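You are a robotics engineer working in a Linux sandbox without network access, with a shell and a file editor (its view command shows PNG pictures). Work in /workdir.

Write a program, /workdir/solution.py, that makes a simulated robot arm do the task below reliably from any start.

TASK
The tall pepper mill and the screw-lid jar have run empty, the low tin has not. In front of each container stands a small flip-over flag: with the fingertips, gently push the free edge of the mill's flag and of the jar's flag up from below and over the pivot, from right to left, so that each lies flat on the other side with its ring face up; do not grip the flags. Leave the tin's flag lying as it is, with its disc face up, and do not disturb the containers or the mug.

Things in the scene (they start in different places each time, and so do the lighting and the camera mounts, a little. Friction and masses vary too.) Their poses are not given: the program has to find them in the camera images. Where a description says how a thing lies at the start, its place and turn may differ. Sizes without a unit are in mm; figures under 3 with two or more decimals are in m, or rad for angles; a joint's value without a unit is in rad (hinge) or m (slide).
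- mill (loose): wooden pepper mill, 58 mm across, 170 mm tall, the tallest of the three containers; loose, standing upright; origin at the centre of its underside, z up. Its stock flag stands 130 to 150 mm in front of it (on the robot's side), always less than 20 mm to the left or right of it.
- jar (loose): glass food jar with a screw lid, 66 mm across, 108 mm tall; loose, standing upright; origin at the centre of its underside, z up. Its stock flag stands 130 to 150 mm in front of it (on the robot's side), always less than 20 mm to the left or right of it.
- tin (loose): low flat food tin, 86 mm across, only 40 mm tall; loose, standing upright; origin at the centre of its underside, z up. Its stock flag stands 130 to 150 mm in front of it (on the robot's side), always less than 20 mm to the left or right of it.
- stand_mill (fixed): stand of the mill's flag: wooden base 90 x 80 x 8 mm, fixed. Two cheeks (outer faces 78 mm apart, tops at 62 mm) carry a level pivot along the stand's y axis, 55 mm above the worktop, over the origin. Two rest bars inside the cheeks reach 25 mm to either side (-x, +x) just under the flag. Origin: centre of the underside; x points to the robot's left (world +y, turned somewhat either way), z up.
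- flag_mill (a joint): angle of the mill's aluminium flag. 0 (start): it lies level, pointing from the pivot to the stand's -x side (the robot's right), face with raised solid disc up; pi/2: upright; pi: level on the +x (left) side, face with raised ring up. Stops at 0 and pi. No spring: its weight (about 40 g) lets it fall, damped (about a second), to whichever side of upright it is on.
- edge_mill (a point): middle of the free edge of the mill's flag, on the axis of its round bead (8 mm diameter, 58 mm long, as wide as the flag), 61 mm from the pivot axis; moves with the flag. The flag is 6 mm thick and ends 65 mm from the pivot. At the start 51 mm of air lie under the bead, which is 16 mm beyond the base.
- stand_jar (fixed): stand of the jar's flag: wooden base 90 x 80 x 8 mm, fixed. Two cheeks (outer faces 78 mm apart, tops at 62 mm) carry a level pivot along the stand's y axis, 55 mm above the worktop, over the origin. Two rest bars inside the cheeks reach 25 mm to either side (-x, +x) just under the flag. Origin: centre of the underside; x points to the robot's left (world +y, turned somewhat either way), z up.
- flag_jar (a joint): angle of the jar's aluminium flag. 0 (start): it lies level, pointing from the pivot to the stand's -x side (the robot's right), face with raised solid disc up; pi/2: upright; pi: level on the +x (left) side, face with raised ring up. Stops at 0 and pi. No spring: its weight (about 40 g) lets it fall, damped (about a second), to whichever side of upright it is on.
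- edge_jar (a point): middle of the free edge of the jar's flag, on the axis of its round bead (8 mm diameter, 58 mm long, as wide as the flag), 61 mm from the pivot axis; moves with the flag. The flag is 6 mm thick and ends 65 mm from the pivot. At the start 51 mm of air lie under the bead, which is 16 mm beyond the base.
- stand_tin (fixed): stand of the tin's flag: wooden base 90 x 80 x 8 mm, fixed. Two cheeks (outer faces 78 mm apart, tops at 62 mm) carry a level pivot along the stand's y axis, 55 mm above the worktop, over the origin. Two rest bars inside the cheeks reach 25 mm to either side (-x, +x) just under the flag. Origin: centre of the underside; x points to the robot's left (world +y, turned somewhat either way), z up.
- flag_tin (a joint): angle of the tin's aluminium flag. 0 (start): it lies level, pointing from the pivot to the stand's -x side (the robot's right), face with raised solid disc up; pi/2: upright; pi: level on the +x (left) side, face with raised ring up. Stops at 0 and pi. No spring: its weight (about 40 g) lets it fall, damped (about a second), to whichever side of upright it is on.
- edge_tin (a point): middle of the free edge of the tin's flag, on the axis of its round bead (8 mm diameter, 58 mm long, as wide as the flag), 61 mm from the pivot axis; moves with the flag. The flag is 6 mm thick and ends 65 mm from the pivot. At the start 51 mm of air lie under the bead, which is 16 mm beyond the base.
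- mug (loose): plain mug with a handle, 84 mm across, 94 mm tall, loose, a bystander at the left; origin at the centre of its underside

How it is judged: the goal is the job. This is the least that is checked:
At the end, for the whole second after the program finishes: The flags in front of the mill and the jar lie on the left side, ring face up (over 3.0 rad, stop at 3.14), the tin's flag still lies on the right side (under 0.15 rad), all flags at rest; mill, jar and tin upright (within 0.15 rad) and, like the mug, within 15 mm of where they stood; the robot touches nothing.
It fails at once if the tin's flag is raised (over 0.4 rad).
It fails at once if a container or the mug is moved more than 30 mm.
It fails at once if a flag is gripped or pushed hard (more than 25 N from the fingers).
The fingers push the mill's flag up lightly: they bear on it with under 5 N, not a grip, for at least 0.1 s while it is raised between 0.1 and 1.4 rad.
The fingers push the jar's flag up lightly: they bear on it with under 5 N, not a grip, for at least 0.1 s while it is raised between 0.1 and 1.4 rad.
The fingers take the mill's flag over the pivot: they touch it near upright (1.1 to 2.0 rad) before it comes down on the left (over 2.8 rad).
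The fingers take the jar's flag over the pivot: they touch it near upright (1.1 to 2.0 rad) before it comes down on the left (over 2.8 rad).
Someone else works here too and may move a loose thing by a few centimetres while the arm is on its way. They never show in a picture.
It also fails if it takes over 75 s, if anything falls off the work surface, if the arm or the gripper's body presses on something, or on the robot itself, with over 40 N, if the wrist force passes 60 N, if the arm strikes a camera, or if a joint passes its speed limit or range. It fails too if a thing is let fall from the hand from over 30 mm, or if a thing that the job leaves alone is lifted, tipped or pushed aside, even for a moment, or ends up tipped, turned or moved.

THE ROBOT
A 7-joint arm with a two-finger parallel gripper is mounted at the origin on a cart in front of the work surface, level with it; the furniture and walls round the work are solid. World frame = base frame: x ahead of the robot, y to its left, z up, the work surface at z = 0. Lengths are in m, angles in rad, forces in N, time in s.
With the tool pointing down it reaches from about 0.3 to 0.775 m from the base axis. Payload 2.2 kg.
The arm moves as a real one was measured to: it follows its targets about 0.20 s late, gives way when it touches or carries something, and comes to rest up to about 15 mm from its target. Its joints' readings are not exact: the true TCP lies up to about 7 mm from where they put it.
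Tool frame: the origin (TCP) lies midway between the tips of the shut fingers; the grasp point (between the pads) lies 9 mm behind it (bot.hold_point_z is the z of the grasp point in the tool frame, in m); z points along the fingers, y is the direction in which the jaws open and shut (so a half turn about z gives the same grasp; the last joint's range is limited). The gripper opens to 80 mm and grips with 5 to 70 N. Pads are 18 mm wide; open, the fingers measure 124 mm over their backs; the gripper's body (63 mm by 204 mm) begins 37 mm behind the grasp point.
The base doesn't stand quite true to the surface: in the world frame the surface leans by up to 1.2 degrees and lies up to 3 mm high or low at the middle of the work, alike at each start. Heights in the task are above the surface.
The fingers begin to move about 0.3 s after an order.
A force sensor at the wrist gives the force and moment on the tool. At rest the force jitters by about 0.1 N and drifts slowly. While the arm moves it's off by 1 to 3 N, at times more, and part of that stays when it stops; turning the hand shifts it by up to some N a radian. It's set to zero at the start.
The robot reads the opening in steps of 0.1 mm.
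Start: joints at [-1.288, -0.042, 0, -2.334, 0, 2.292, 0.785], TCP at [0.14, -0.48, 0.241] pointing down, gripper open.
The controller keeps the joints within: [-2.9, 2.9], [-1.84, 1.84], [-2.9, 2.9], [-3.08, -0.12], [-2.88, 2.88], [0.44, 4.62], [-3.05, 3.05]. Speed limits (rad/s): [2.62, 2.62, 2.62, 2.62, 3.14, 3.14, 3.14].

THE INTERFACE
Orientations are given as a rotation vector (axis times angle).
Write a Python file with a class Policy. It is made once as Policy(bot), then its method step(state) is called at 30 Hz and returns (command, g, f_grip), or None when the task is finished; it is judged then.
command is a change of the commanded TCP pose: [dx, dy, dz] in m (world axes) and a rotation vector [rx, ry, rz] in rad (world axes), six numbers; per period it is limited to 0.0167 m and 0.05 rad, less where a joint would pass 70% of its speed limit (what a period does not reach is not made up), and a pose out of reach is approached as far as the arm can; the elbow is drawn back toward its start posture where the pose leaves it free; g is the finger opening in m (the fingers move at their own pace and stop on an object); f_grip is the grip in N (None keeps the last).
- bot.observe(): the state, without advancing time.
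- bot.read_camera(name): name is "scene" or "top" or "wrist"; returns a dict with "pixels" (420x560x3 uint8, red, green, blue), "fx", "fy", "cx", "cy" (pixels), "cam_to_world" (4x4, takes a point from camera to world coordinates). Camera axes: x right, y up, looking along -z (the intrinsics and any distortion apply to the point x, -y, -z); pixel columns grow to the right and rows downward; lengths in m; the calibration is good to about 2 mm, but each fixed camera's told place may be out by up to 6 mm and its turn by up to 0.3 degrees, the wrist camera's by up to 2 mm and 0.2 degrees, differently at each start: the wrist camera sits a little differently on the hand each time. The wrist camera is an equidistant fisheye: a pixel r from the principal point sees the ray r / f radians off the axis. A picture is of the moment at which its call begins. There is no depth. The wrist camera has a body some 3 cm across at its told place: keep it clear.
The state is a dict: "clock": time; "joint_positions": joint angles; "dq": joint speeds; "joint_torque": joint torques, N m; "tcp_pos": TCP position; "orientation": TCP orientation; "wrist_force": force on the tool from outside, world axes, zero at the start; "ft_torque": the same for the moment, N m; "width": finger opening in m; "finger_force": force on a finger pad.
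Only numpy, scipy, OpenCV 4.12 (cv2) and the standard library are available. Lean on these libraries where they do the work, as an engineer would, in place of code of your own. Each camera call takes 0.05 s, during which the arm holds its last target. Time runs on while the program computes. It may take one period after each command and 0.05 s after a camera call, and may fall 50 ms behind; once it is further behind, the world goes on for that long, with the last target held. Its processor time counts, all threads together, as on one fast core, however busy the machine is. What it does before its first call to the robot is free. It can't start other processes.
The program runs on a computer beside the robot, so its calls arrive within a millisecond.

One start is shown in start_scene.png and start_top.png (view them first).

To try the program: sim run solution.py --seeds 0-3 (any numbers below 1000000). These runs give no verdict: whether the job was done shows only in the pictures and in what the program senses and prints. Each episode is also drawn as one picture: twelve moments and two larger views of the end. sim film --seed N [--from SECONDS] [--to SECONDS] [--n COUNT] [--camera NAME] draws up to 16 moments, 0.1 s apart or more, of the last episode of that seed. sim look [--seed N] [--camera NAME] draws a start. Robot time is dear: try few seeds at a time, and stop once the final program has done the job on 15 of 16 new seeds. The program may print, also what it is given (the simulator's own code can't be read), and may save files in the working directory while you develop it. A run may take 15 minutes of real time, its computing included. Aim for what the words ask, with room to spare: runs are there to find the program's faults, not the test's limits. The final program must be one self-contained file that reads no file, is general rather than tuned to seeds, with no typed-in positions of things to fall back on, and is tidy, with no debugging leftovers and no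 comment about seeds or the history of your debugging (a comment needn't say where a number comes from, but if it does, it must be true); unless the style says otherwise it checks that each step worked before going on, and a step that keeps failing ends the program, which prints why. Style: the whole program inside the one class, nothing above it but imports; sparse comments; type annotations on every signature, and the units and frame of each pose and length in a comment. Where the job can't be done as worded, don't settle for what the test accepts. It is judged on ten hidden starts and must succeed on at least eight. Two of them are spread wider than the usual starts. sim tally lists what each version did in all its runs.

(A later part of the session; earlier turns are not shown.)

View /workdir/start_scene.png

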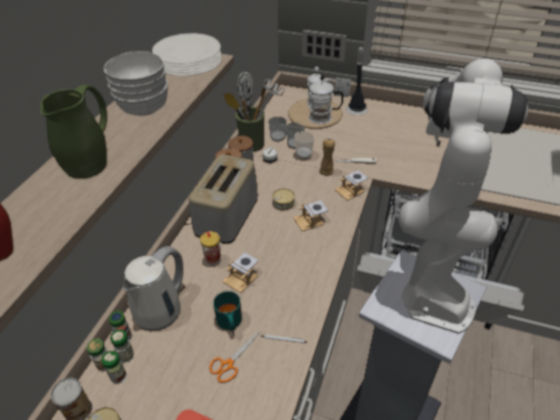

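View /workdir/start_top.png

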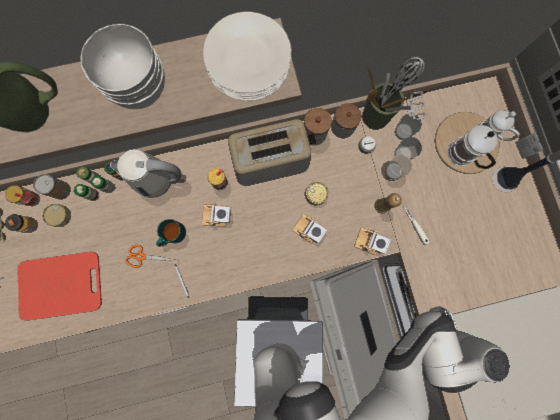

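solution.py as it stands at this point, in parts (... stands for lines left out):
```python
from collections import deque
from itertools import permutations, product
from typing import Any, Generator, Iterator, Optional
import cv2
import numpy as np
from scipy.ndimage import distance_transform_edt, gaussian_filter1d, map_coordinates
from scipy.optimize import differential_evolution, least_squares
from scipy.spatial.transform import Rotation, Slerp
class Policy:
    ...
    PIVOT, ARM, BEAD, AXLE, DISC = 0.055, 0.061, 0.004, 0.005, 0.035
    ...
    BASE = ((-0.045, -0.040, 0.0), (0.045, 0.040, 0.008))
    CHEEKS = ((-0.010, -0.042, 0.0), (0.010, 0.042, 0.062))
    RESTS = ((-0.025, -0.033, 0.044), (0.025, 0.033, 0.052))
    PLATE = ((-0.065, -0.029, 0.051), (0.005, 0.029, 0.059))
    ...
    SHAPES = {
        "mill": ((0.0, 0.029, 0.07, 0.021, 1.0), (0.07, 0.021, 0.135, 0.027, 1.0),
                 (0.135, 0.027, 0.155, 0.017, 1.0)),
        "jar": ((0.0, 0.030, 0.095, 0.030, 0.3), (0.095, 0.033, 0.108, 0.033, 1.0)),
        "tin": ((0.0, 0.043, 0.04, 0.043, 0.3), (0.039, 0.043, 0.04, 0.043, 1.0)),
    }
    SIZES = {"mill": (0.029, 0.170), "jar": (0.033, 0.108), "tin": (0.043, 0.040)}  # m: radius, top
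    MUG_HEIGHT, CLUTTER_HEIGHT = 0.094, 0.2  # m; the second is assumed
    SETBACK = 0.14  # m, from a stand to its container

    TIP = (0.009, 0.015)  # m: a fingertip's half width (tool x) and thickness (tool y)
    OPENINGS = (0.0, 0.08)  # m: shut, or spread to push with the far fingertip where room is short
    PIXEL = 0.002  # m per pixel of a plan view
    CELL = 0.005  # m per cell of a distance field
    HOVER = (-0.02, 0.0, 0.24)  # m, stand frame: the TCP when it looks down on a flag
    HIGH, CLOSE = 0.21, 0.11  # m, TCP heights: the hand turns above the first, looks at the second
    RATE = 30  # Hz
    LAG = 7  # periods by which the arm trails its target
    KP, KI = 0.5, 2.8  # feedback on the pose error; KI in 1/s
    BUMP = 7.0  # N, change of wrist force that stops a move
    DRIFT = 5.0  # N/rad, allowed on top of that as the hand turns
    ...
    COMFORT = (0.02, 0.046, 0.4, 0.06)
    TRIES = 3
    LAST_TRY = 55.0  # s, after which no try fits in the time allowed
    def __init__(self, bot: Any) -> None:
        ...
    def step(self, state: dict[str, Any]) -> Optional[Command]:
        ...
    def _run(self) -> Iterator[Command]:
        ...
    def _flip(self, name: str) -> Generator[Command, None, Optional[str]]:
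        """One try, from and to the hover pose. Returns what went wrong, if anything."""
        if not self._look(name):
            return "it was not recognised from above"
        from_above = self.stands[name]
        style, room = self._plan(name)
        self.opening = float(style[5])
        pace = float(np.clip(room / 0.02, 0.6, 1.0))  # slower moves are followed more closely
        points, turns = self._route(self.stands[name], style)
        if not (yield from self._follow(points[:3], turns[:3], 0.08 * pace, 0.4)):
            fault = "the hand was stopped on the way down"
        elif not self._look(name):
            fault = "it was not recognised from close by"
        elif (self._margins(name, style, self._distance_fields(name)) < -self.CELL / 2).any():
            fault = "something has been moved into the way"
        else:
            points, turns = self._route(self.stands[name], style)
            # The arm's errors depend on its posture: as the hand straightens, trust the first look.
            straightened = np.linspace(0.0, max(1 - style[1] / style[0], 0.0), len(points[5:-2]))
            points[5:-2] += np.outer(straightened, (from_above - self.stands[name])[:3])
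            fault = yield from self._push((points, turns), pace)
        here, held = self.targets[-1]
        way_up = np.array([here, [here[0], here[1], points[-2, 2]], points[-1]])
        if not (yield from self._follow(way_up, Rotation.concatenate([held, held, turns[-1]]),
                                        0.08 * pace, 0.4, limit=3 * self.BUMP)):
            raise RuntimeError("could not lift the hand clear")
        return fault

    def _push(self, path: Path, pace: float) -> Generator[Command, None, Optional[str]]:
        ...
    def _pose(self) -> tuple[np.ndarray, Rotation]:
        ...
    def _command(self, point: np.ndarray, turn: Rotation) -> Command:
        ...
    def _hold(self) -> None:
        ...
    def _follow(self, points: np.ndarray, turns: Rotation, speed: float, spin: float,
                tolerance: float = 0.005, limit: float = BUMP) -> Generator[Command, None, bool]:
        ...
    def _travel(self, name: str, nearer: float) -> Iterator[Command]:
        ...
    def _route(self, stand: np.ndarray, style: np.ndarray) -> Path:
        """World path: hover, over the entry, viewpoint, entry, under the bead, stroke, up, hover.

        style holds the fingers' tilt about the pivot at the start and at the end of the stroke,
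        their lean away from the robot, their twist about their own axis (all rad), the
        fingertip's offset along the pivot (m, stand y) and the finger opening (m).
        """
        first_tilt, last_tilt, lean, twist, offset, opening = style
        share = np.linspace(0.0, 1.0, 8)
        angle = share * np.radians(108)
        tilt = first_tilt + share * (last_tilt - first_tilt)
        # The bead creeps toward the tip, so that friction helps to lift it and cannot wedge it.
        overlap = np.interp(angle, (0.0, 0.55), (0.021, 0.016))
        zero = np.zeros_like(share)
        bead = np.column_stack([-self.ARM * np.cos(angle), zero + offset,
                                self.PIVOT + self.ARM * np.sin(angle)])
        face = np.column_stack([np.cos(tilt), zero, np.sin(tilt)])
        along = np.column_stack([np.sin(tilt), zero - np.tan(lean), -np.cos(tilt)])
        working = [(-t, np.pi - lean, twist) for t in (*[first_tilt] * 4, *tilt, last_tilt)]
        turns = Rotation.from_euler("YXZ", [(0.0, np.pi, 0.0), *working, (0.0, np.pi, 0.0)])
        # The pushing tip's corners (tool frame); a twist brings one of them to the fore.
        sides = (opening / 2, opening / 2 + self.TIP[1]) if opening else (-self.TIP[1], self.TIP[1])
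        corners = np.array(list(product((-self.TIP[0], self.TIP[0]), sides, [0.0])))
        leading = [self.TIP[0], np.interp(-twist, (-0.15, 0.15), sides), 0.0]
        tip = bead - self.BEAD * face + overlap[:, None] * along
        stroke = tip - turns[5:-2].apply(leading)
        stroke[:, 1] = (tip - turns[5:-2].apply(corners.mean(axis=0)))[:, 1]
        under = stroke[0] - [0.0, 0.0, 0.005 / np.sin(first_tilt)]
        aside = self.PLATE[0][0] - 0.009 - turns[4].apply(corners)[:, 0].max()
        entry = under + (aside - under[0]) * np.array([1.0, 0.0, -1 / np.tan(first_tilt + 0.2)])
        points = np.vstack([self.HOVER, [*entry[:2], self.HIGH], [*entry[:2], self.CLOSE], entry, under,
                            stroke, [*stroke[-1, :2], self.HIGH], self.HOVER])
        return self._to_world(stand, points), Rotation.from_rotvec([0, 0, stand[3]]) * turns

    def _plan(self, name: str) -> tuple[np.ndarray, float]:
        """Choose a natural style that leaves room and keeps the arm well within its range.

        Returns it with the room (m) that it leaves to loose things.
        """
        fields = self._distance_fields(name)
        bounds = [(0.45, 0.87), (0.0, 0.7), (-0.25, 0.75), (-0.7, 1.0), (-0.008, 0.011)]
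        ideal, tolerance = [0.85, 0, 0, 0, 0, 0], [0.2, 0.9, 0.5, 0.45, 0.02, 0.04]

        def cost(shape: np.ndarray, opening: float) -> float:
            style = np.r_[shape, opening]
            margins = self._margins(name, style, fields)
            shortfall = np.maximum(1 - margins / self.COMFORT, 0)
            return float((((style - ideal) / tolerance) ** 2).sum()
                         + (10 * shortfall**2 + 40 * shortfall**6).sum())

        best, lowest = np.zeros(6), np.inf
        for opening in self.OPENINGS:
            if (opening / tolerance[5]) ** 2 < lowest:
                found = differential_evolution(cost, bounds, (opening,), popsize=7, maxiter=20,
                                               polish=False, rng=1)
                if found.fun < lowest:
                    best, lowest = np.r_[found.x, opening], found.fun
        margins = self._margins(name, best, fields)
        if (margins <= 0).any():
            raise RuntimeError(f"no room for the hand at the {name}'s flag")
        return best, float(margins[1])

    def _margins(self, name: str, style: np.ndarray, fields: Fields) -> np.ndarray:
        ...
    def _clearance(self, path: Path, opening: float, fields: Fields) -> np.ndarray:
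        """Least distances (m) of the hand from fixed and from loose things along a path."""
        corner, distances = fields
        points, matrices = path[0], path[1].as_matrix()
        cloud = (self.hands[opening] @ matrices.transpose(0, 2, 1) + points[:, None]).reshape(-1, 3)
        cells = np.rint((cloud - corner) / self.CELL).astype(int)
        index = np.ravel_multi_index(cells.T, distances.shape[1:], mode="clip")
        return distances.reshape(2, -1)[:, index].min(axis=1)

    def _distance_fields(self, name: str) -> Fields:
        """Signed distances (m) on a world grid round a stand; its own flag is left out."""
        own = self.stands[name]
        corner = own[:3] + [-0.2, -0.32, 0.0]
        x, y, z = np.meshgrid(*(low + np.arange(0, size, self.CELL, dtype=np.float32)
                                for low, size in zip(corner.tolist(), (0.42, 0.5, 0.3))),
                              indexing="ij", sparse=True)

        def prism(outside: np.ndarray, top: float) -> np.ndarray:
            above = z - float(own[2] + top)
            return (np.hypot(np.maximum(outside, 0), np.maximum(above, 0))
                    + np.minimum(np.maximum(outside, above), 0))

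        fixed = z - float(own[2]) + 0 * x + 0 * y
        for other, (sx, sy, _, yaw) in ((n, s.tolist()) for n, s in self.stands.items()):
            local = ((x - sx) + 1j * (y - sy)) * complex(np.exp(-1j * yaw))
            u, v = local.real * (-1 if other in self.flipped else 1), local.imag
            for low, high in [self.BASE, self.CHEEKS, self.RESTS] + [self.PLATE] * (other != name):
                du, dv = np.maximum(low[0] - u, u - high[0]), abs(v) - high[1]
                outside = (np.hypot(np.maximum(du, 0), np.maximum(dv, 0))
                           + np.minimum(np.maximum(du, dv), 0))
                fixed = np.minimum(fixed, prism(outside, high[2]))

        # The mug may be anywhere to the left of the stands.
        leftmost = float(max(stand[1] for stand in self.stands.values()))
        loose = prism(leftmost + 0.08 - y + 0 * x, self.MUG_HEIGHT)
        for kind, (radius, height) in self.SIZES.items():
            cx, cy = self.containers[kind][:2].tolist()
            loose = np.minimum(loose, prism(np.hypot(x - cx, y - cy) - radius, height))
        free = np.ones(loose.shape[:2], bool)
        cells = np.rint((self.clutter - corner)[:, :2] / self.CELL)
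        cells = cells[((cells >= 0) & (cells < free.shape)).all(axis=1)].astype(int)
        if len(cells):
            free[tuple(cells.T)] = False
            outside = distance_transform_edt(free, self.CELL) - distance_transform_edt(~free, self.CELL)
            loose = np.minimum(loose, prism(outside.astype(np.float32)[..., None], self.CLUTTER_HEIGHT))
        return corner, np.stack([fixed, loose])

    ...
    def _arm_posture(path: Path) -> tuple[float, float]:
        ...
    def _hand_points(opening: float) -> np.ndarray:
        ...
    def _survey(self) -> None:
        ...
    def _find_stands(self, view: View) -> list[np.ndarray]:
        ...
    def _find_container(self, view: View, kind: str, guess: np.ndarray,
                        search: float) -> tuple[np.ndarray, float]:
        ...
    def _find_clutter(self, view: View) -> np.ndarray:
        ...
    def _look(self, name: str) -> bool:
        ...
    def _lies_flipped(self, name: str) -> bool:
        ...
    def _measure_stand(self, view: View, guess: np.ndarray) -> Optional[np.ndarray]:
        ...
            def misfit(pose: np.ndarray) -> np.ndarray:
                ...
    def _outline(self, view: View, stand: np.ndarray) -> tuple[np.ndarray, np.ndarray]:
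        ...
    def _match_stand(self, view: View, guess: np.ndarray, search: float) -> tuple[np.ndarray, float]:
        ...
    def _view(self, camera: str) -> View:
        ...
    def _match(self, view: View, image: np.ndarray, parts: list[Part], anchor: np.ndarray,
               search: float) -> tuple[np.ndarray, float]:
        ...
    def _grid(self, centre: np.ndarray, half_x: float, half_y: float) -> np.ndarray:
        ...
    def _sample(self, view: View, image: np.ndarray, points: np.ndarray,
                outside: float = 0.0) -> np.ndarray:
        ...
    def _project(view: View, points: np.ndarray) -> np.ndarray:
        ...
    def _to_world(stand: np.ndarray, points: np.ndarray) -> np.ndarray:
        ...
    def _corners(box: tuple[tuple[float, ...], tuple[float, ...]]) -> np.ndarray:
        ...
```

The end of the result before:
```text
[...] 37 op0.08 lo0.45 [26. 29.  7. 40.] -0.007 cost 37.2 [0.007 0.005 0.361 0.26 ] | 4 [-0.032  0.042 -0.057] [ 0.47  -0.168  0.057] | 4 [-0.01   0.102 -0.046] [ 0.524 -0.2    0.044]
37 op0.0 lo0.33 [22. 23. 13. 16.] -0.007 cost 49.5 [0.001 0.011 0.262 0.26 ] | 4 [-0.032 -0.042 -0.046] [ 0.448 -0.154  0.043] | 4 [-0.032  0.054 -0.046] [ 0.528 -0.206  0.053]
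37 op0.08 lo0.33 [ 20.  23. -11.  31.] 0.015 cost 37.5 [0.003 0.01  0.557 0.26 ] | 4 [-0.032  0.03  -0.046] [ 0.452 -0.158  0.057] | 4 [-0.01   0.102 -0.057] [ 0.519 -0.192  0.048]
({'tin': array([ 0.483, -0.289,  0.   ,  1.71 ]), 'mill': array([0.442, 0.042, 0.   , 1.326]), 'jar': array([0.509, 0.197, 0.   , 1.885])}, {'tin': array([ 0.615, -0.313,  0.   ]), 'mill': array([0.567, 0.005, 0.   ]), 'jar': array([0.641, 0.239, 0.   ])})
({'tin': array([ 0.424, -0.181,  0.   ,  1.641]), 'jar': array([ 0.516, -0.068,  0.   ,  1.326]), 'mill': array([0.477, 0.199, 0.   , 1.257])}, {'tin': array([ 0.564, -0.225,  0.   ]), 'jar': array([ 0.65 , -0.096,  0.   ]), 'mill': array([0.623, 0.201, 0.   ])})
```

```bash
cd /workdir; python3 - <<'E'
s=open('solution.py').read()
def rep(a,b):
    global s
    assert s.count(a)==1,a
    s=s.replace(a,b)
rep("(-0.25, 0.75), (-0.7, 1.0), (-0.008, 0.011)","(-0.5, 0.75), (-0.7, 1.0), (-0.011, 0.011)")
rep('''        for opening in self.OPENINGS:
            if (opening / tolerance[5]) ** 2 < lowest:
                found = differential_evolution(cost, bounds, (opening,), popsize=7, maxiter=20,
                                               polish=False, rng=1)
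''','''        shut, spread = self.OPENINGS
        # Each further search is made only while the best cost so far is poor.
        for opening, poor, size, rounds in ((shut, 0, 7, 20), (spread, 4, 7, 20), (spread, 16, 14, 32)):
            if lowest > poor:
                found = differential_evolution(cost, bounds, (opening,), popsize=size,
                                               maxiter=rounds, polish=False, rng=1)
''')
open('solution.py','w').write(s)
E
OMP_NUM_THREADS=1 python3 plan.py | cut -c1-165 > /tmp/pl; python3 - <<'E'
import re
for l in open('/tmp/pl'):
    m=re.search(r'clr \[\s*(-?\d+)\.\s+(-?\d+)\.',l)
    if 'no room' in l or (m and (int(m[1])<11 or int(m[2])<28)) or re.search(r'style \[\s*2',l): print(l,end='')
E
for s in 100 101 102 103 104 105 106 107 108; do echo $s $(sim look --seed $s --camera top); done > /tmp/l; python3 - <<'E'
import cv2,pickle,numpy as np
C=[pickle.load(open(f'/workdir/d/cap{k}.pkl','rb'))['top']['pixels'][...,::-1].astype(float) for k in range(56)]
for l in open('/tmp/l'):
    f=l.split()[-1];im=cv2.resize(cv2.imread(f),(560,420));d=[abs(c-im).mean() for c in C];print(l.split()[0],np.argmin(d),end=' | ')
E
```

```text
 4 mill [ 0.53 -0.35]   26 style [28.  1. 33. 25.] [0.01 0.  ] clr [15. 46.] bend [0.65 0.03] cpu 2.4 T 17.4 dq [0.77 0.29 0.72] @0.6 q4 -2.43 -1.14 q5 0.97 q6 2.53 
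14 no room for the hand at the mill's flag
16 mill [ 0.44 -0.09]  -18 style [32. 36. 17. -5.] [0.01 0.  ] clr [10. 40.] bend [0.59 0.32] cpu 3.4 T 17.3 dq [1.1  0.39 1.16] @3.0 q4 -2.67 -2.24 q5 1.59 q6 2.57 
18 mill [0.56 0.3 ]    6 style [26.  2.  3.  4.] [0.01 0.08] clr [15. 21.] bend [0.48 0.15] cpu 2.7 T 21.1 dq [0.96 0.31 0.88] @7.0 q4 -2.33 -1.85 q5 1.03 q6 2.69 q7
28 jar  [0.63 0.27]   -6 style [42. 37. 10.  7.] [0.01 0.08] clr [15.  5.] bend [0.44 0.1 ] cpu 11.7 T 25.2 dq [1.29 0.44 1.08] @23.0 q4 -2.33 -1.61 q5 1.64 q6 2.72 
29 jar  [0.45 0.09]   16 style [27. 30. 21.  5.] [0. 0.] clr [ 7. 37.] bend [0.55 0.3 ] cpu 2.5 T 19.9 dq [1.1  0.27 0.84] @18.2 q4 -2.61 -2.33 q5 1.48 q6 2.62 q7 -2
30 mill [0.41 0.23]   16 style [29.  1. -9.  5.] [-0.    0.08] clr [10. 48.] bend [0.64 0.31] cpu 3.5 T 18.7 dq [0.51 0.44 0.6 ] @5.8 q4 -2.57 -2.33 q5 0.83 q6 2.52 
33 jar  [0.51 0.2 ]   18 style [ 26.   3. -25.  40.] [-0.01  0.08] clr [15. 13.] bend [0.9  0.16] cpu 10.2 T 23.3 dq [0.23 0.38 0.49] @2.2 q4 -2.33 -1.87 q5 0.36 q6 
35 mill [ 0.53 -0.11]   10 style [ 29.   7.  -9. -12.] [0.01 0.08] clr [ 9. 47.] bend [0.8  0.15] cpu 3.5 T 16.7 dq [0.31 0.66 0.59] @3.9 q4 -2.26 -1.82 q5 0.34 q6 2
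37 jar  [ 0.52 -0.07]  -14 style [27. 28. 12. 41.] [-0.    0.08] clr [ 3. 12.] bend [0.46 0.26] cpu 12.2 T 21.8 dq [0.78 0.21 0.61] @19.2 q4 -2.51 -2.27 q5 1.35 q6 2
45 jar  [ 0.53 -0.35]   18 style [29.  6. 26.  9.] [0.01 0.  ] clr [15. 50.] bend [0.63 0.04] cpu 4.4 T 16.4 dq [0.84 0.36 1.4 ] @0.6 q4 -2.38 -1.22 q5 0.79 q6 2.54 
52 mill [ 0.49 -0.39]   16 style [29.  5. 27. 14.] [0.01 0.  ] clr [15. 47.] bend [0.64 0.04] cpu 3.6 T 17.5 dq [0.82 0.35 0.44] @15.8 q4 -2.36 -1.24 q5 0.84 q6 2.53
100 33 | 101 31 | 102 30 | 103 32 | 104 34 | 105 35 | 106 36 | 107 37 | 108 38 |
```

```bash
cd /workdir; python3 - <<'E'
s=open('solution.py').read()
def between(a,b,new):
    global s
    i=s.index(a);j=s.index(b,i);s=s[:i]+new+s[j:]
between("        cells = np.rint((cloud - corner)","    def _distance_fields",'''        cells = ((cloud - corner) / self.CELL).T
        index = np.ravel_multi_index((cells + 0.5).astype(int), distances.shape[1:], mode="clip")
        least = []
        for field in distances:
            rough = field.ravel()[index]
            close = cells[:, rough < rough.min() + self.CELL]
            least.append(map_coordinates(field, close, order=1, mode="nearest").min())
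        return np.array(least)

''')
open('solution.py','w').write(s)
E
OMP_NUM_THREADS=1 python3 plan.py | cut -c1-165 > /tmp/pl; python3 - <<'E'
import re
for l in open('/tmp/pl'):
    m=re.search(r'clr \[\s*(-?\d+)\.\s+(-?\d+)\.',l)
    if 'no room' in l or (m and (int(m[1])<11 or int(m[2])<28)) or re.search(r'style \[\s*2',l): print(l,end='')
E
sim run dev.py --seeds 1001,1004,100,107 | cut -c1-160
```

```text
14 mill [0.55 0.21]   10 style [26. 37. 28. 42.] [0.01 0.08] clr [10.  7.] bend [0.35 0.2 ] cpu 6.3 T 26.8 dq [1.22 0.34 0.66] @23.6 q4 -2.42 -2.03 q5 2.06 q6 2.84 q
18 mill [0.56 0.3 ]    6 style [26. 14.  0.  1.] [0.01 0.08] clr [15. 22.] bend [0.55 0.15] cpu 2.0 T 20.7 dq [0.89 0.3  0.89] @6.9 q4 -2.33 -1.85 q5 0.94 q6 2.65 q7
28 jar  [0.63 0.27]   -6 style [46. 40. 20. 56.] [0.01 0.08] clr [7. 9.] bend [0.32 0.1 ] cpu 5.2 T 27.0 dq [1.02 0.37 0.48] @23.6 q4 -2.33 -1.61 q5 1.96 q6 2.85 q7 
29 jar  [0.45 0.09]   16 style [27.  3. -5. 15.] [-0.    0.08] clr [11. 36.] bend [0.55 0.29] cpu 2.0 T 18.4 dq [0.4  0.39 0.6 ] @2.1 q4 -2.60 -2.33 q5 0.64 q6 2.61 
30 mill [0.41 0.23]   16 style [27.  1. -7. 20.] [-0.01  0.08] clr [13. 42.] bend [0.59 0.31] cpu 2.1 T 18.8 dq [0.48 0.34 0.59] @17.6 q4 -2.57 -2.33 q5 0.87 q6 2.57
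33 jar  [0.51 0.2 ]   18 style [ 26.  14. -24.  42.] [-0.01  0.08] clr [13. 14.] bend [0.9  0.16] cpu 6.3 T 23.4 dq [0.24 0.35 0.49] @2.2 q4 -2.33 -1.88 q5 0.37 q6 2
35 mill [ 0.53 -0.11]   10 style [ 33.  37.  15. -10.] [0.01 0.  ] clr [ 8. 31.] bend [0.86 0.18] cpu 2.0 T 18.0 dq [0.65 0.49 0.69] @3.4 q4 -2.19 -1.95 q5 0.92 q6 2
37 jar  [ 0.52 -0.07]  -14 style [26. 28. 10. 38.] [0.   0.08] clr [ 3. 13.] bend [0.48 0.26] cpu 7.0 T 21.5 dq [0.76 0.18 0.61] @19.0 q4 -2.50 -2.27 q5 1.27 q6 2.69
45 jar  [ 0.53 -0.35]   18 style [29.  5. 24.  9.] [0.01 0.  ] clr [15. 49.] bend [0.6  0.04] cpu 1.9 T 16.2 dq [0.88 0.39 1.4 ] @0.6 q4 -2.38 -1.22 q5 0.76 q6 2.58 
seed 1001: ran (51.71 s, 6.91 s of it while the program computed)
  peaks (forces smoothed over 0.04 s; joint_speed as a share of its limit): {'wrist_N': 1.94, 'joint_speed': 0.45}
  printed:
    {'jar': (array([0.634, 0.273, 0.   , 1.466]), array([0.764, 0.245])), 'tin': (array([ 0.569, -0.332,  0.   ,  1.78 ]), array([ 0.705, -0.298])), 'mill': (ar
        move 0.0-7.8 True err max 4.2 end 3.2 rot 0.015 dF 8.2 ff 0.00
    7.8 look jar True [ 8.  1.  5. 12.] {'j': array([0., 2.]), 't': array([0., 0.]), 'm': array([0., 0.])}
      plan [36. 40. 15. 14.] [0.011 0.08 ] [0.01  0.001 0.262 0.095]
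        move 7.8-16.3 True err max 9.8 end 0.7 rot 0.025 dF 4.0 ff 0.00
    16.3 look jar True [-6.  5. -2. 15.] {'j': array([ 0., -2.]), 't': array([0., 0.]), 'm': array([0., 0.])}
        move 16.3-19.7 True err max 1.1 end 0.7 rot 0.005 dF 1.8 ff 0.00
        move 19.7-21.9 True err max 1.2 end 0.6 rot 0.009 dF 1.6 ff 0.00
        move 22.0-27.3 True err max 6.1 end 0.4 rot 0.015 dF 1.7 ff 0.17
        move 27.3-32.1 True err max 8.9 end 1.7 rot 0.027 dF 3.9 ff 0.00
    32.1 flipped True
        move 32.1-34.7 True err max 8.0 end 2.6 rot 0.024 dF 3.6 ff 0.00
    34.8 look mill True [ 1. -7.  4. 14.] {'j': array([0., 0.]), 't': array([0., 0.]), 'm': array([0., 0.])}
      plan [43.  1. -6. -6.] [0.006 0.08 ] [0.017 0.045 0.596 0.18 ]
        move 34.8-39.0 True err max 7.9 end 2.3 rot 0.027 dF 4.0 ff 0.00
    39.0 look mill True [-6.  5. -8.  7.] {'j': array([0., 0.]), 't': array([0., 0.]), 'm': array([0., 0.])}
        move 39.0-41.4 True err max 3.5 end 0.4 rot 0.017 dF 2.1 ff 0.00
        move 41.4-42.8 True err max 2.4 end 0.7 rot 0.013 dF 1.3 ff 0.00
        move 42.9-48.1 True err max 4.6 end 1.7 rot 0.008 dF 3.4 ff 0.73
        move 48.1-50.3 True err max 6.9 end 2.1 rot 0.017 dF 2.4 ff 0.00
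    50.4 flipped True
    Both flags lie on the left side.
seed 1004: ran (43.4 s, 4.33 s of it while the program computed)
  peaks (forces smoothed over 0.04 s; joint_speed as a share of its limit): {'wrist_N': 4.55, 'joint_speed': 0.24}
  printed:
    {'tin': (array([ 0.479, -0.059,  0.   ,  1.536]), array([ 0.607, -0.065])), 'mill': (array([ 0.564, -0.243,  0.   ,  1.501]), array([ 0.702, -0.245])), 'jar
        move 0.0-6.8 True err max 3.1 end 1.0 rot 0.009 dF 7.9 ff 0.00
    6.8 look jar True [ 6.  2.  9. 18.] {'t': array([0., 0.]), 'm': array([0., 0.]), 'j': array([0., 2.])}
      plan [26.  4. -3. 16.] [-0.006  0.08 ] [0.013 0.03  0.396 0.288]
        move 6.8-11.1 True err max 5.9 end 1.5 rot 0.027 dF 2.6 ff 0.00
    11.1 look jar True [-4.  0. -5.  4.] {'t': array([0., 0.]), 'm': array([ 0., -0.]), 'j': array([ 0., -2.])}
        move 11.1-13.1 True err max 2.7 end 0.4 rot 0.003 dF 2.0 ff 0.00
        move 13.1-14.6 True err max 2.3 end 0.8 rot 0.005 dF 1.2 ff 0.00
        move 14.6-19.9 True err max 5.7 end 0.5 rot 0.016 dF 4.3 ff 1.50
        move 19.9-22.2 True err max 5.7 end 1.4 rot 0.024 dF 2.7 ff 0.00
    22.3 flipped True
        move 22.3-24.5 True err max 3.2 end 1.9 rot 0.017 dF 2.9 ff 0.00
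    24.5 look mill True [ 1. -2.  6. 22.] {'t': array([2., 0.]), 'm': array([-2.,  2.]), 'j': array([0., 0.])}
      plan [46. 34. 25. 12.] [0.01 0.  ] [0.016 0.039 0.679 0.113]
        move 24.5-29.3 True err max 4.1 end 1.3 rot 0.027 dF 3.8 ff 0.00
    29.4 look mill True [-6.  4. -9.  1.] {'t': array([-2.,  0.]), 'm': array([2., 0.]), 'j': array([0., 0.])}
        move 29.4-31.7 True err max 1.8 end 0.5 rot 0.009 dF 1.6 ff 0.00
        move 31.8-33.2 True err max 3.8 end 0.5 rot 0.006 dF 1.4 ff 0.00
        move 33.2-38.4 True err max 4.0 end 0.7 rot 0.014 dF 1.6 ff 0.20
        move 38.4-42.0 True err max 5.8 end 0.3 rot 0.023 dF 2.0 ff 0.00
    42.0 flipped True
    Both flags lie on the left side.
seed 100: ran (50.6 s, 6.33 s of it while the program computed)
  peaks (forces smoothed over 0.04 s; joint_speed as a share of its limit): {'wrist_N': 1.59, 'joint_speed': 0.41}
  printed:
    {'tin': (array([ 0.483, -0.289,  0.   ,  1.71 ]), array([ 0.615, -0.313])), 'mill': (array([0.442, 0.042, 0.   , 1.326]), array([0.568, 0.006])), 'jar': (ar
        move 0.0-7.0 True err max 4.4 end 2.2 rot 0.009 dF 8.4 ff 0.00
    7.0 look jar True [9. 3. 6. 8.] {'t': array([0., 0.]), 'm': array([0., 0.]), 'j': array([-2.,  2.])}
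      plan [ 26.   6. -24.  42.] [-0.011  0.08 ] [0.013 0.01  0.772 0.152]
        move 7.0-15.0 True err max 4.6 end 0.8 rot 0.024 dF 3.6 ff 0.00
    15.0 look jar True [-4. -1. -4. -2.] {'t': array([0., 0.]), 'm': array([0., 0.]), 'j': array([2., 0.])}
        move 15.0-17.3 True err max 0.7 end 0.3 rot 0.004 dF 1.8 ff 0.00
        move 17.3-19.6 True err max 1.3 end 0.7 rot 0.011 dF 1.3 ff 0.00
        move 19.6-25.0 True err max 5.4 end 2.6 rot 0.016 dF 2.3 ff 0.64
        move 25.1-29.3 True err max 6.7 end 1.1 rot 0.034 dF 2.9 ff 0.00
    29.3 flipped True
        move 29.3-31.2 True err max 7.4 end 5.0 rot 0.018 dF 3.5 ff 0.00
    31.2 look mill True [  1.   1.   6. -10.] {'t': array([ 0., -0.]), 'm': array([0., 0.]), 'j': array([ 0., -2.])}
      plan [46. 40. 21. 23.] [0.01 0.  ] [0.015 0.036 0.352 0.329]
        move 31.2-36.1 True err max 9.4 end 1.3 rot 0.019 dF 4.7 ff 0.00
    36.2 look mill True [-8.  5. -6.  6.] {'t': array([0., 0.]), 'm': array([0., 0.]), 'j': array([0., 0.])}
        move 36.2-38.5 True err max 1.9 end 1.0 rot 0.004 dF 1.6 ff 0.00
        move 38.6-40.0 True err max 1.8 end 0.6 rot 0.013 dF 1.2 ff 0.00
        move 40.0-45.2 True err max 6.3 end 0.6 rot 0.016 dF 1.9 ff 0.21
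        move 45.2-49.2 True err max 8.3 end 1.0 rot 0.028 dF 3.5 ff 0.00
    49.2 flipped True
    Both flags lie on the left side.
seed 107: ran (51.72 s, 8.32 s of it while the program computed)
  peaks (forces smoothed over 0.04 s; joint_speed as a share of its limit): {'wrist_N': 2.91, 'joint_speed': 0.45}
  printed:
    {'tin': (array([ 0.424, -0.181,  0.   ,  1.641]), array([ 0.564, -0.225])), 'jar': (array([ 0.516, -0.068,  0.   ,  1.326]), array([ 0.65 , -0.096])), 'mill
        move 0.0-7.0 True err max 3.1 end 2.5 rot 0.009 dF 7.7 ff 0.00
    7.0 look mill True [ 6.  3.  5. 16.] {'t': array([0., 0.]), 'j': array([0., 0.]), 'm': array([0., 0.])}
      plan [48. 40.  5. 10.] [0.008 0.   ] [0.016 0.037 0.324 0.266]
        move 7.0-11.4 True err max 9.3 end 1.0 rot 0.025 dF 3.4 ff 0.00
    11.4 look mill True [-8.  3. -3.  6.] {'t': array([0., 0.]), 'j': array([-0.,  0.]), 'm': array([-0.,  0.])}
        move 11.4-13.7 True err max 1.8 end 1.1 rot 0.004 dF 1.6 ff 0.00
        move 13.7-15.2 True err max 2.5 end 0.8 rot 0.013 dF 1.5 ff 0.00
        move 15.2-20.3 True err max 6.1 end 0.2 rot 0.015 dF 1.8 ff 0.35
        move 20.3-23.9 True err max 8.7 end 1.0 rot 0.030 dF 3.4 ff 0.00
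    23.9 flipped True
        move 23.9-25.7 True err max 4.0 end 2.1 rot 0.017 dF 3.1 ff 0.00
    25.7 look jar True [ 5. -8.  5.  1.] {'t': array([ 0., -2.]), 'j': array([-2.,  4.]), 'm': array([0., 0.])}
      plan [26.  7. -9. 46.] [0.008 0.08 ] [0.004 0.007 0.597 0.255]
        move 25.7-35.8 True err max 3.8 end 0.5 rot 0.028 dF 3.7 ff 0.00
    35.8 look jar True [-3.  2. -4.  1.] {'t': array([0., 0.]), 'j': array([ 2., -4.]), 'm': array([0., 0.])}
        move 35.8-38.4 True err max 1.4 end 1.1 rot 0.006 dF 1.5 ff 0.00
        move 38.4-40.7 True err max 1.0 end 0.3 rot 0.010 dF 1.4 ff 0.00
        move 40.7-45.9 True err max 6.6 end 2.1 rot 0.014 dF 2.9 ff 0.95
        move 46.0-50.3 True err max 7.0 end 1.3 rot 0.022 dF 3.5 ff 0.00
    50.4 flipped True
    Both flags lie on the left side.
seed 100 drawn, picture: /workdir/pics/film_79_100.png
seed 107 drawn, picture: /workdir/pics/film_79_107.png
seed 1001 drawn, picture: /workdir/pics/film_79_1001.png
seed 1004 drawn, picture: /workdir/pics/film_79_1004.png
4 run
```

```bash
cd /workdir; python3 - <<'E'
import pickle,numpy as np,glob
np.set_printoptions(precision=2,suppress=True,linewidth=200)
for f in sorted(glob.glob('d/run1?.pkl')):
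    V,L,E=pickle.load(open(f,'rb'))
    if L[:,10].max()<.9: continue
    t=L[L[:,10].argmax(),0];s=[e for e in E if e[0]<t][-1][2];c,n=np.cos(s[3]),np.sin(s[3]);R=np.array([[c,-n,0],[n,c,0],[0,0,1]]);print(f)
    for r in L[(L[:,0]>t-1.2)&(L[:,0]<t+.8)][::2]: print('%.2f'%r[0],((r[1:4]-s[:3])@R*1e3).round(1),((r[1:4]-r[4:7])@R*1e3).round(1),r[7:10]@R,r[10].round(2))
E
```

```text
d/run10.pkl
15.96 [-55.3  39.4  42.4] [-1.4 -1.1 -1. ] [4.07 4.18 1.15] 0.0
16.02 [-55.5  39.7  44.6] [-1.6 -0.7 -0.7] [4.64 3.58 1.33] 0.0
16.09 [-55.7  39.8  46.7] [-1.7 -0.5 -0.5] [4.16 4.01 0.89] 0.06
16.16 [-55.5  39.8  48.7] [-1.6 -0.5 -0.4] [3.43 3.36 0.65] 0.46
16.23 [-55.5  39.7  50.8] [-1.5 -0.5 -0.3] [3.3  4.17 0.9 ] 0.61
16.29 [-55.4  39.7  53. ] [-1.5 -0.5 -0.2] [3.14 3.93 0.24] 0.64
16.36 [-55.2  39.6  55.2] [-1.2 -0.4 -0.1] [2.98 3.87 1.15] 0.89
16.43 [-54.9  39.6  57.6] [-1.2 -0.4  0.1] [1.94 3.93 0.  ] 1.0
16.49 [-54.5  39.5  60. ] [-1.4 -0.4  0.4] [1.65 4.5  1.28] 1.12
16.56 [-54.   39.5  62.5] [-1.5 -0.4  0.8] [1.04 3.69 2.03] 1.17
16.62 [-53.4  39.5  65.1] [-1.5 -0.3  1.1] [0.6  4.04 0.72] 1.24
16.69 [-52.8  39.4  67.7] [-1.4 -0.3  1.4] [1.64 4.21 1.32] 1.27
16.76 [-52.   39.4  70.3] [-1.2 -0.3  1.7] [1.88 3.45 0.77] 1.3
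16.82 [-51.1  39.3  72.8] [-0.9 -0.2  1.9] [1.77 3.06 1.99] 1.29
16.89 [-50.1  39.2  75.3] [-0.5 -0.2  2. ] [1.72 2.79 2.19] 1.34
16.96 [-49.   39.2  77.5] [-0.6 -0.2  2.1] [0.82 4.7  2.04] 1.4
17.02 [-47.9  39.1  79.6] [-0.9 -0.2  2.2] [0.83 4.   3.11] 1.46
17.09 [-46.8  39.   81.6] [-1.2 -0.3  2.1] [0.5  3.94 2.23] 1.5
17.16 [-45.5  38.9  83.6] [-1.3 -0.3  2.1] [0.96 3.61 1.86] 0.91
17.23 [-43.   39.   85.2] [-0.3 -0.1  1.7] [3.02 3.54 1.23] 0.6
17.29 [-39.6  39.2  86.5] [1.8 0.2 0.9] [3.42 3.85 1.69] 0.42
17.36 [-36.   39.4  87.4] [ 3.9  0.4 -0.2] [3.31 3.04 0.73] 0.3
17.43 [-32.8  39.4  88.3] [ 5.1  0.6 -0.9] [4.22 4.55 0.45] 0.23
17.49 [-30.5  39.4  89.5] [ 5.5  0.6 -1.3] [4.45 3.29 0.27] 0.17
17.56 [-29.1  39.4  90.9] [ 5.   0.7 -1.5] [4.82 3.05 0.79] 0.06
17.62 [-28.2  39.4  92.5] [ 3.9  0.8 -1.4] [4.87 4.32 0.9 ] 0.05
17.69 [-27.6  39.4  94.3] [ 2.7  0.9 -1.3] [4.05 3.29 0.78] 0.05
17.76 [-26.8  39.4  96. ] [ 1.6  0.9 -1.1] [3.93 3.79 0.24] 0.06
17.82 [-25.5  39.3  97.6] [ 0.8  0.8 -0.6] [ 4.61  2.64 -0.08] 0.06
17.89 [-23.6  39.1  99. ] [ 0.5  0.8 -0.2] [3.75 3.31 0.42] 0.06
d/run11.pkl
41.80 [-37.4  39.1  44.8] [ 0.4 -5.3 -4. ] [3.77 1.09 0.86] 0.0
41.87 [-37.5  38.5  47.2] [ 0.3 -5.8 -3.1] [ 4.23 -0.    0.76] 0.0
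41.93 [-37.6  38.2  49.8] [ 0.1 -6.1 -2.1] [5.   0.76 0.54] 0.0
42.00 [-37.7  38.2  52.2] [-0.1 -6.  -1.3] [4.27 0.37 0.77] 0.0
42.07 [-38.   38.7  54.5] [-0.5 -5.4 -0.8] [4.09 0.25 0.88] 0.01
42.13 [-38.5  39.4  56.5] [-1.  -4.6 -0.7] [ 4.87  1.25 -0.06] 0.1
42.20 [-38.8  40.3  58.3] [-1.4 -3.6 -0.8] [4.04 0.18 0.32] 0.12
42.27 [-38.8  41.   60.1] [-1.5 -2.8 -0.9] [3.77 0.42 0.52] 0.2
42.33 [-38.5  41.3  62.2] [-1.3 -2.4 -0.9] [3.29 0.2  0.15] 0.49
42.40 [-38.2  41.1  64.5] [-1.1 -2.6 -0.6] [3.17 0.08 1.24] 0.65
42.47 [-37.8  41.1  66.9] [-0.8 -2.5 -0.3] [2.83 0.08 0.55] 0.77
42.53 [-37.3  41.1  69.4] [-1.  -2.4  0. ] [ 3.16 -0.2   0.32] 0.84
42.60 [-36.7  41.1  71.9] [-1.  -2.3  0.4] [ 2.14 -0.5   0.75] 0.91
42.67 [-36.   41.   74.3] [-1.  -2.2  0.7] [1.96 0.97 1.64] 0.92
42.73 [-35.2  41.1  76.8] [-0.9 -2.1  0.9] [2.17 0.1  1.2 ] 0.91
42.80 [-34.4  41.   79.2] [-0.8 -2.   1.1] [ 1.57 -0.7   1.12] 0.88
42.87 [-33.4  41.1  81.5] [-0.5 -1.9  1.1] [ 1.76 -0.28  1.54] 0.8
42.93 [-32.4  41.1  83.7] [-0.1 -1.8  1. ] [ 1.51 -0.22  1.8 ] 0.92
43.00 [-31.2  41.   85.8] [-0.1 -1.8  1. ] [2.69 0.69 2.01] 0.64
43.07 [-29.4  41.7  87.7] [ 0.1 -1.1  1. ] [ 3.29 -0.19  0.89] 0.52
43.13 [-27.1  42.5  89.2] [ 0.9 -0.1  0.6] [ 3.88 -0.04  1.13] 0.43
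43.20 [-24.7  43.3  90.7] [1.8 0.7 0.1] [3.9  0.09 0.64] 0.31
43.27 [-22.3  43.8  92.1] [ 2.6  1.3 -0.4] [ 3.62 -0.32  0.1 ] 0.17
43.33 [-20.1  44.2  93.7] [ 3.2  1.6 -0.8] [4.97 0.22 0.77] 0.13
43.40 [-18.3  44.2  95.3] [ 3.4  1.7 -1. ] [4.44 0.53 1.38] 0.11
43.47 [-16.7  44.   97.1] [ 2.9  1.6 -0.7] [3.8  0.75 0.63] 0.1
43.53 [-15.3  43.7  98.8] [ 2.2  1.4 -0.5] [4.33 1.04 0.7 ] 0.08
43.60 [-13.9  43.5 100.5] [ 1.6  1.3 -0.3] [4.46 1.26 0.96] 0.07
43.67 [-12.3  43.4 102. ] [ 1.1  1.1 -0.1] [ 5.26  1.42 -0.43] 0.07
43.73 [-10.6  43.2 103.5] [ 0.8  1.1 -0. ] [ 4.61  0.12 -0.19] 0.07
```

```bash
cd /workdir; python3 - <<'E'
s=open('solution.py').read()
def rep(a,b):
    global s
    assert s.count(a)==1,a
    s=s.replace(a,b)
def between(a,b,new):
    global s
    i=s.index(a);j=s.index(b,i);s=s[:i]+new+s[j:]
between("        share = np.linspace(0.0, 1.0, 8)","        bead = ",'''        angle, overlap, share = self.STROKE.T
        tilt = first_tilt + share * (last_tilt - first_tilt)
        zero = np.zeros_like(angle)
''')
rep("    PIXEL = 0.002",'''    # Rows of: flag angle, fingertip's reach past the bead (m), share of the hand's straightening.
    # While the flag is low the tilt is kept and the tip draws outward, or friction would wedge it.
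    STROKE = np.array([(0.0, 0.022, 0.0), (0.27, 0.0195, 0.0), (0.54, 0.017, 0.0),
                       (0.81, 0.0145, 0.08), (1.08, 0.014, 0.3), (1.35, 0.015, 0.55),
                       (1.62, 0.016, 0.8), (1.89, 0.016, 1.0)])
    PIXEL = 0.002''')
rep("np.linspace(0.0, max(1 - style[1] / style[0], 0.0), len(points[5:-2]))","self.STROKE[:, 2] * max(1 - style[1] / style[0], 0.0)")
open('solution.py','w').write(s)
E
OMP_NUM_THREADS=1 python3 plan.py | cut -c1-165 > /tmp/pl; python3 - <<'E'
import re
for l in open('/tmp/pl'):
    m=re.search(r'clr \[\s*(-?\d+)\.\s+(-?\d+)\.',l)
    if 'no room' in l or (m and (int(m[1])<10 or int(m[2])<25)): print(l,end='')
E
sim run dev.py --seeds 1004,107,14 | cut -c1-160 | grep -v 'ff 0.00'
```

```text
14 mill [0.55 0.21]   10 style [26. 39. 28. 42.] [0.01 0.08] clr [9. 7.] bend [0.35 0.2 ] cpu 6.9 T 27.0 dq [1.22 0.34 0.67] @7.6 q4 -2.42 -2.03 q5 2.07 q6 2.84 q7 -
18 mill [0.56 0.3 ]    6 style [26.  4. -0.  0.] [0.01 0.08] clr [14. 22.] bend [0.54 0.15] cpu 2.3 T 20.5 dq [0.89 0.27 0.9 ] @6.9 q4 -2.33 -1.85 q5 0.95 q6 2.65 q7
28 jar  [0.63 0.27]   -6 style [46. 40. 19. 57.] [0.01 0.08] clr [6. 8.] bend [0.33 0.1 ] cpu 10.4 T 27.1 dq [0.99 0.37 0.45] @23.7 q4 -2.33 -1.61 q5 1.94 q6 2.84 q7
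33 jar  [0.51 0.2 ]   18 style [ 26.  19. -24.  42.] [-0.01  0.08] clr [12. 13.] bend [0.9  0.16] cpu 4.9 T 23.6 dq [0.28 0.35 0.49] @2.2 q4 -2.33 -1.88 q5 0.37 q6 2
37 jar  [ 0.52 -0.07]  -14 style [26. 36.  5. 44.] [-0.    0.08] clr [4. 9.] bend [0.53 0.26] cpu 5.1 T 21.8 dq [0.63 0.14 0.61] @19.1 q4 -2.43 -2.27 q5 1.13 q6 2.64
seed 1004: ran (43.1 s, 3.67 s of it while the program computed)
  peaks (forces smoothed over 0.04 s; joint_speed as a share of its limit): {'wrist_N': 1.19, 'joint_speed': 0.23}
  printed:
    {'tin': (array([ 0.479, -0.059,  0.   ,  1.536]), array([ 0.607, -0.065])), 'mill': (array([ 0.564, -0.243,  0.   ,  1.501]), array([ 0.702, -0.245])), 'jar
    6.8 look jar True [ 6.  2.  9. 18.] {'t': array([0., 0.]), 'm': array([0., 0.]), 'j': array([0., 2.])}
      plan [26.  8. -1. 16.] [-0.007  0.08 ] [0.012 0.03  0.378 0.293]
    10.5 look jar True [-4.  0. -5.  3.] {'t': array([4., 0.]), 'm': array([ 0., -0.]), 'j': array([ 0., -2.])}
        move 14.0-19.3 True err max 5.2 end 0.3 rot 0.017 dF 2.3 ff 0.39
    21.7 flipped True
    24.0 look mill True [ 1. -2.  6. 24.] {'t': array([-2.,  0.]), 'm': array([-2.,  2.]), 'j': array([0., 0.])}
      plan [46. 38. 25. 12.] [0.011 0.   ] [0.015 0.04  0.748 0.112]
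    28.8 look mill True [-6.  4. -9. -2.] {'t': array([-2.,  0.]), 'm': array([2., 0.]), 'j': array([0., 0.])}
        move 32.8-37.9 True err max 4.1 end 0.8 rot 0.018 dF 1.7 ff 0.30
    41.8 flipped True
    Both flags lie on the left side.
seed 107: ran (47.32 s, 4.45 s of it while the program computed)
  peaks (forces smoothed over 0.04 s; joint_speed as a share of its limit): {'wrist_N': 0.98, 'joint_speed': 0.45}
  printed:
    {'tin': (array([ 0.424, -0.181,  0.   ,  1.641]), array([ 0.564, -0.225])), 'jar': (array([ 0.516, -0.068,  0.   ,  1.326]), array([ 0.65 , -0.096])), 'mill
    6.1 look mill True [ 6.  3.  4. 13.] {'t': array([-0.,  0.]), 'j': array([0., 0.]), 'm': array([0., 0.])}
      plan [48. 40.  6.  9.] [0.009 0.   ] [0.015 0.037 0.311 0.266]
    10.4 look mill True [-8.  3. -3. 12.] {'t': array([0., 0.]), 'j': array([0., 0.]), 'm': array([0., 0.])}
        move 14.2-19.3 True err max 6.0 end 0.3 rot 0.015 dF 1.9 ff 0.34
    22.9 flipped True
    24.7 look jar True [ 5. -8.  5.  2.] {'t': array([ 0., -2.]), 'j': array([-2.,  2.]), 'm': array([0., 0.])}
      plan [26.  4. -8. 33.] [0.003 0.08 ] [0.005 0.004 0.545 0.255]
    31.6 look jar True [-3.  3. -4.  2.] {'t': array([0., 0.]), 'j': array([ 2., -2.]), 'm': array([0., 0.])}
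        move 36.7-42.0 True err max 6.3 end 2.6 rot 0.016 dF 2.1 ff 0.27
    46.0 flipped True
    Both flags lie on the left side.
seed 14: ran (53.98 s, 7.35 s of it while the program computed)
  peaks (forces smoothed over 0.04 s; joint_speed as a share of its limit): {'wrist_N': 1.46, 'joint_speed': 0.35}
  printed:
    {'jar': (array([0.477, 0.063, 0.   , 1.536]), array([0.617, 0.043])), 'mill': (array([0.55 , 0.21 , 0.   , 1.745]), array([0.684, 0.22 ])), 'tin': (array([ 
    7.6 look mill True [  9. -11.   7.  -4.] {'j': array([0., 0.]), 'm': array([0., 0.]), 't': array([ 0., -0.])}
      plan [26. 39. 28. 42.] [0.011 0.08 ] [0.009 0.003 0.207 0.19 ]
    16.8 look mill True [-5.  3. -3.  7.] {'j': array([ 0., -2.]), 'm': array([0., 0.]), 't': array([0., 0.])}
        move 22.6-28.3 True err max 6.2 end 1.1 rot 0.015 dF 2.0 ff 0.16
    33.9 flipped True
    35.7 look jar True [  2.  -4.   3. -11.] {'j': array([-0.,  2.]), 'm': array([-0.,  0.]), 't': array([-0.,  0.])}
      plan [46. 33. 16.  9.] [0.003 0.   ] [0.016 0.042 0.385 0.286]
    40.3 look jar True [-8.  3. -6.  6.] {'j': array([0., 0.]), 'm': array([0., 0.]), 't': array([0., 0.])}
        move 44.1-49.2 True err max 6.3 end 1.7 rot 0.017 dF 1.6 ff 0.18
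    52.6 flipped True
    Both flags lie on the left side.
seed 14 drawn, picture: /workdir/pics/film_82_14.png
seed 107 drawn, picture: /workdir/pics/film_82_107.png
seed 1004 drawn, picture: /workdir/pics/film_82_1004.png
3 run
```

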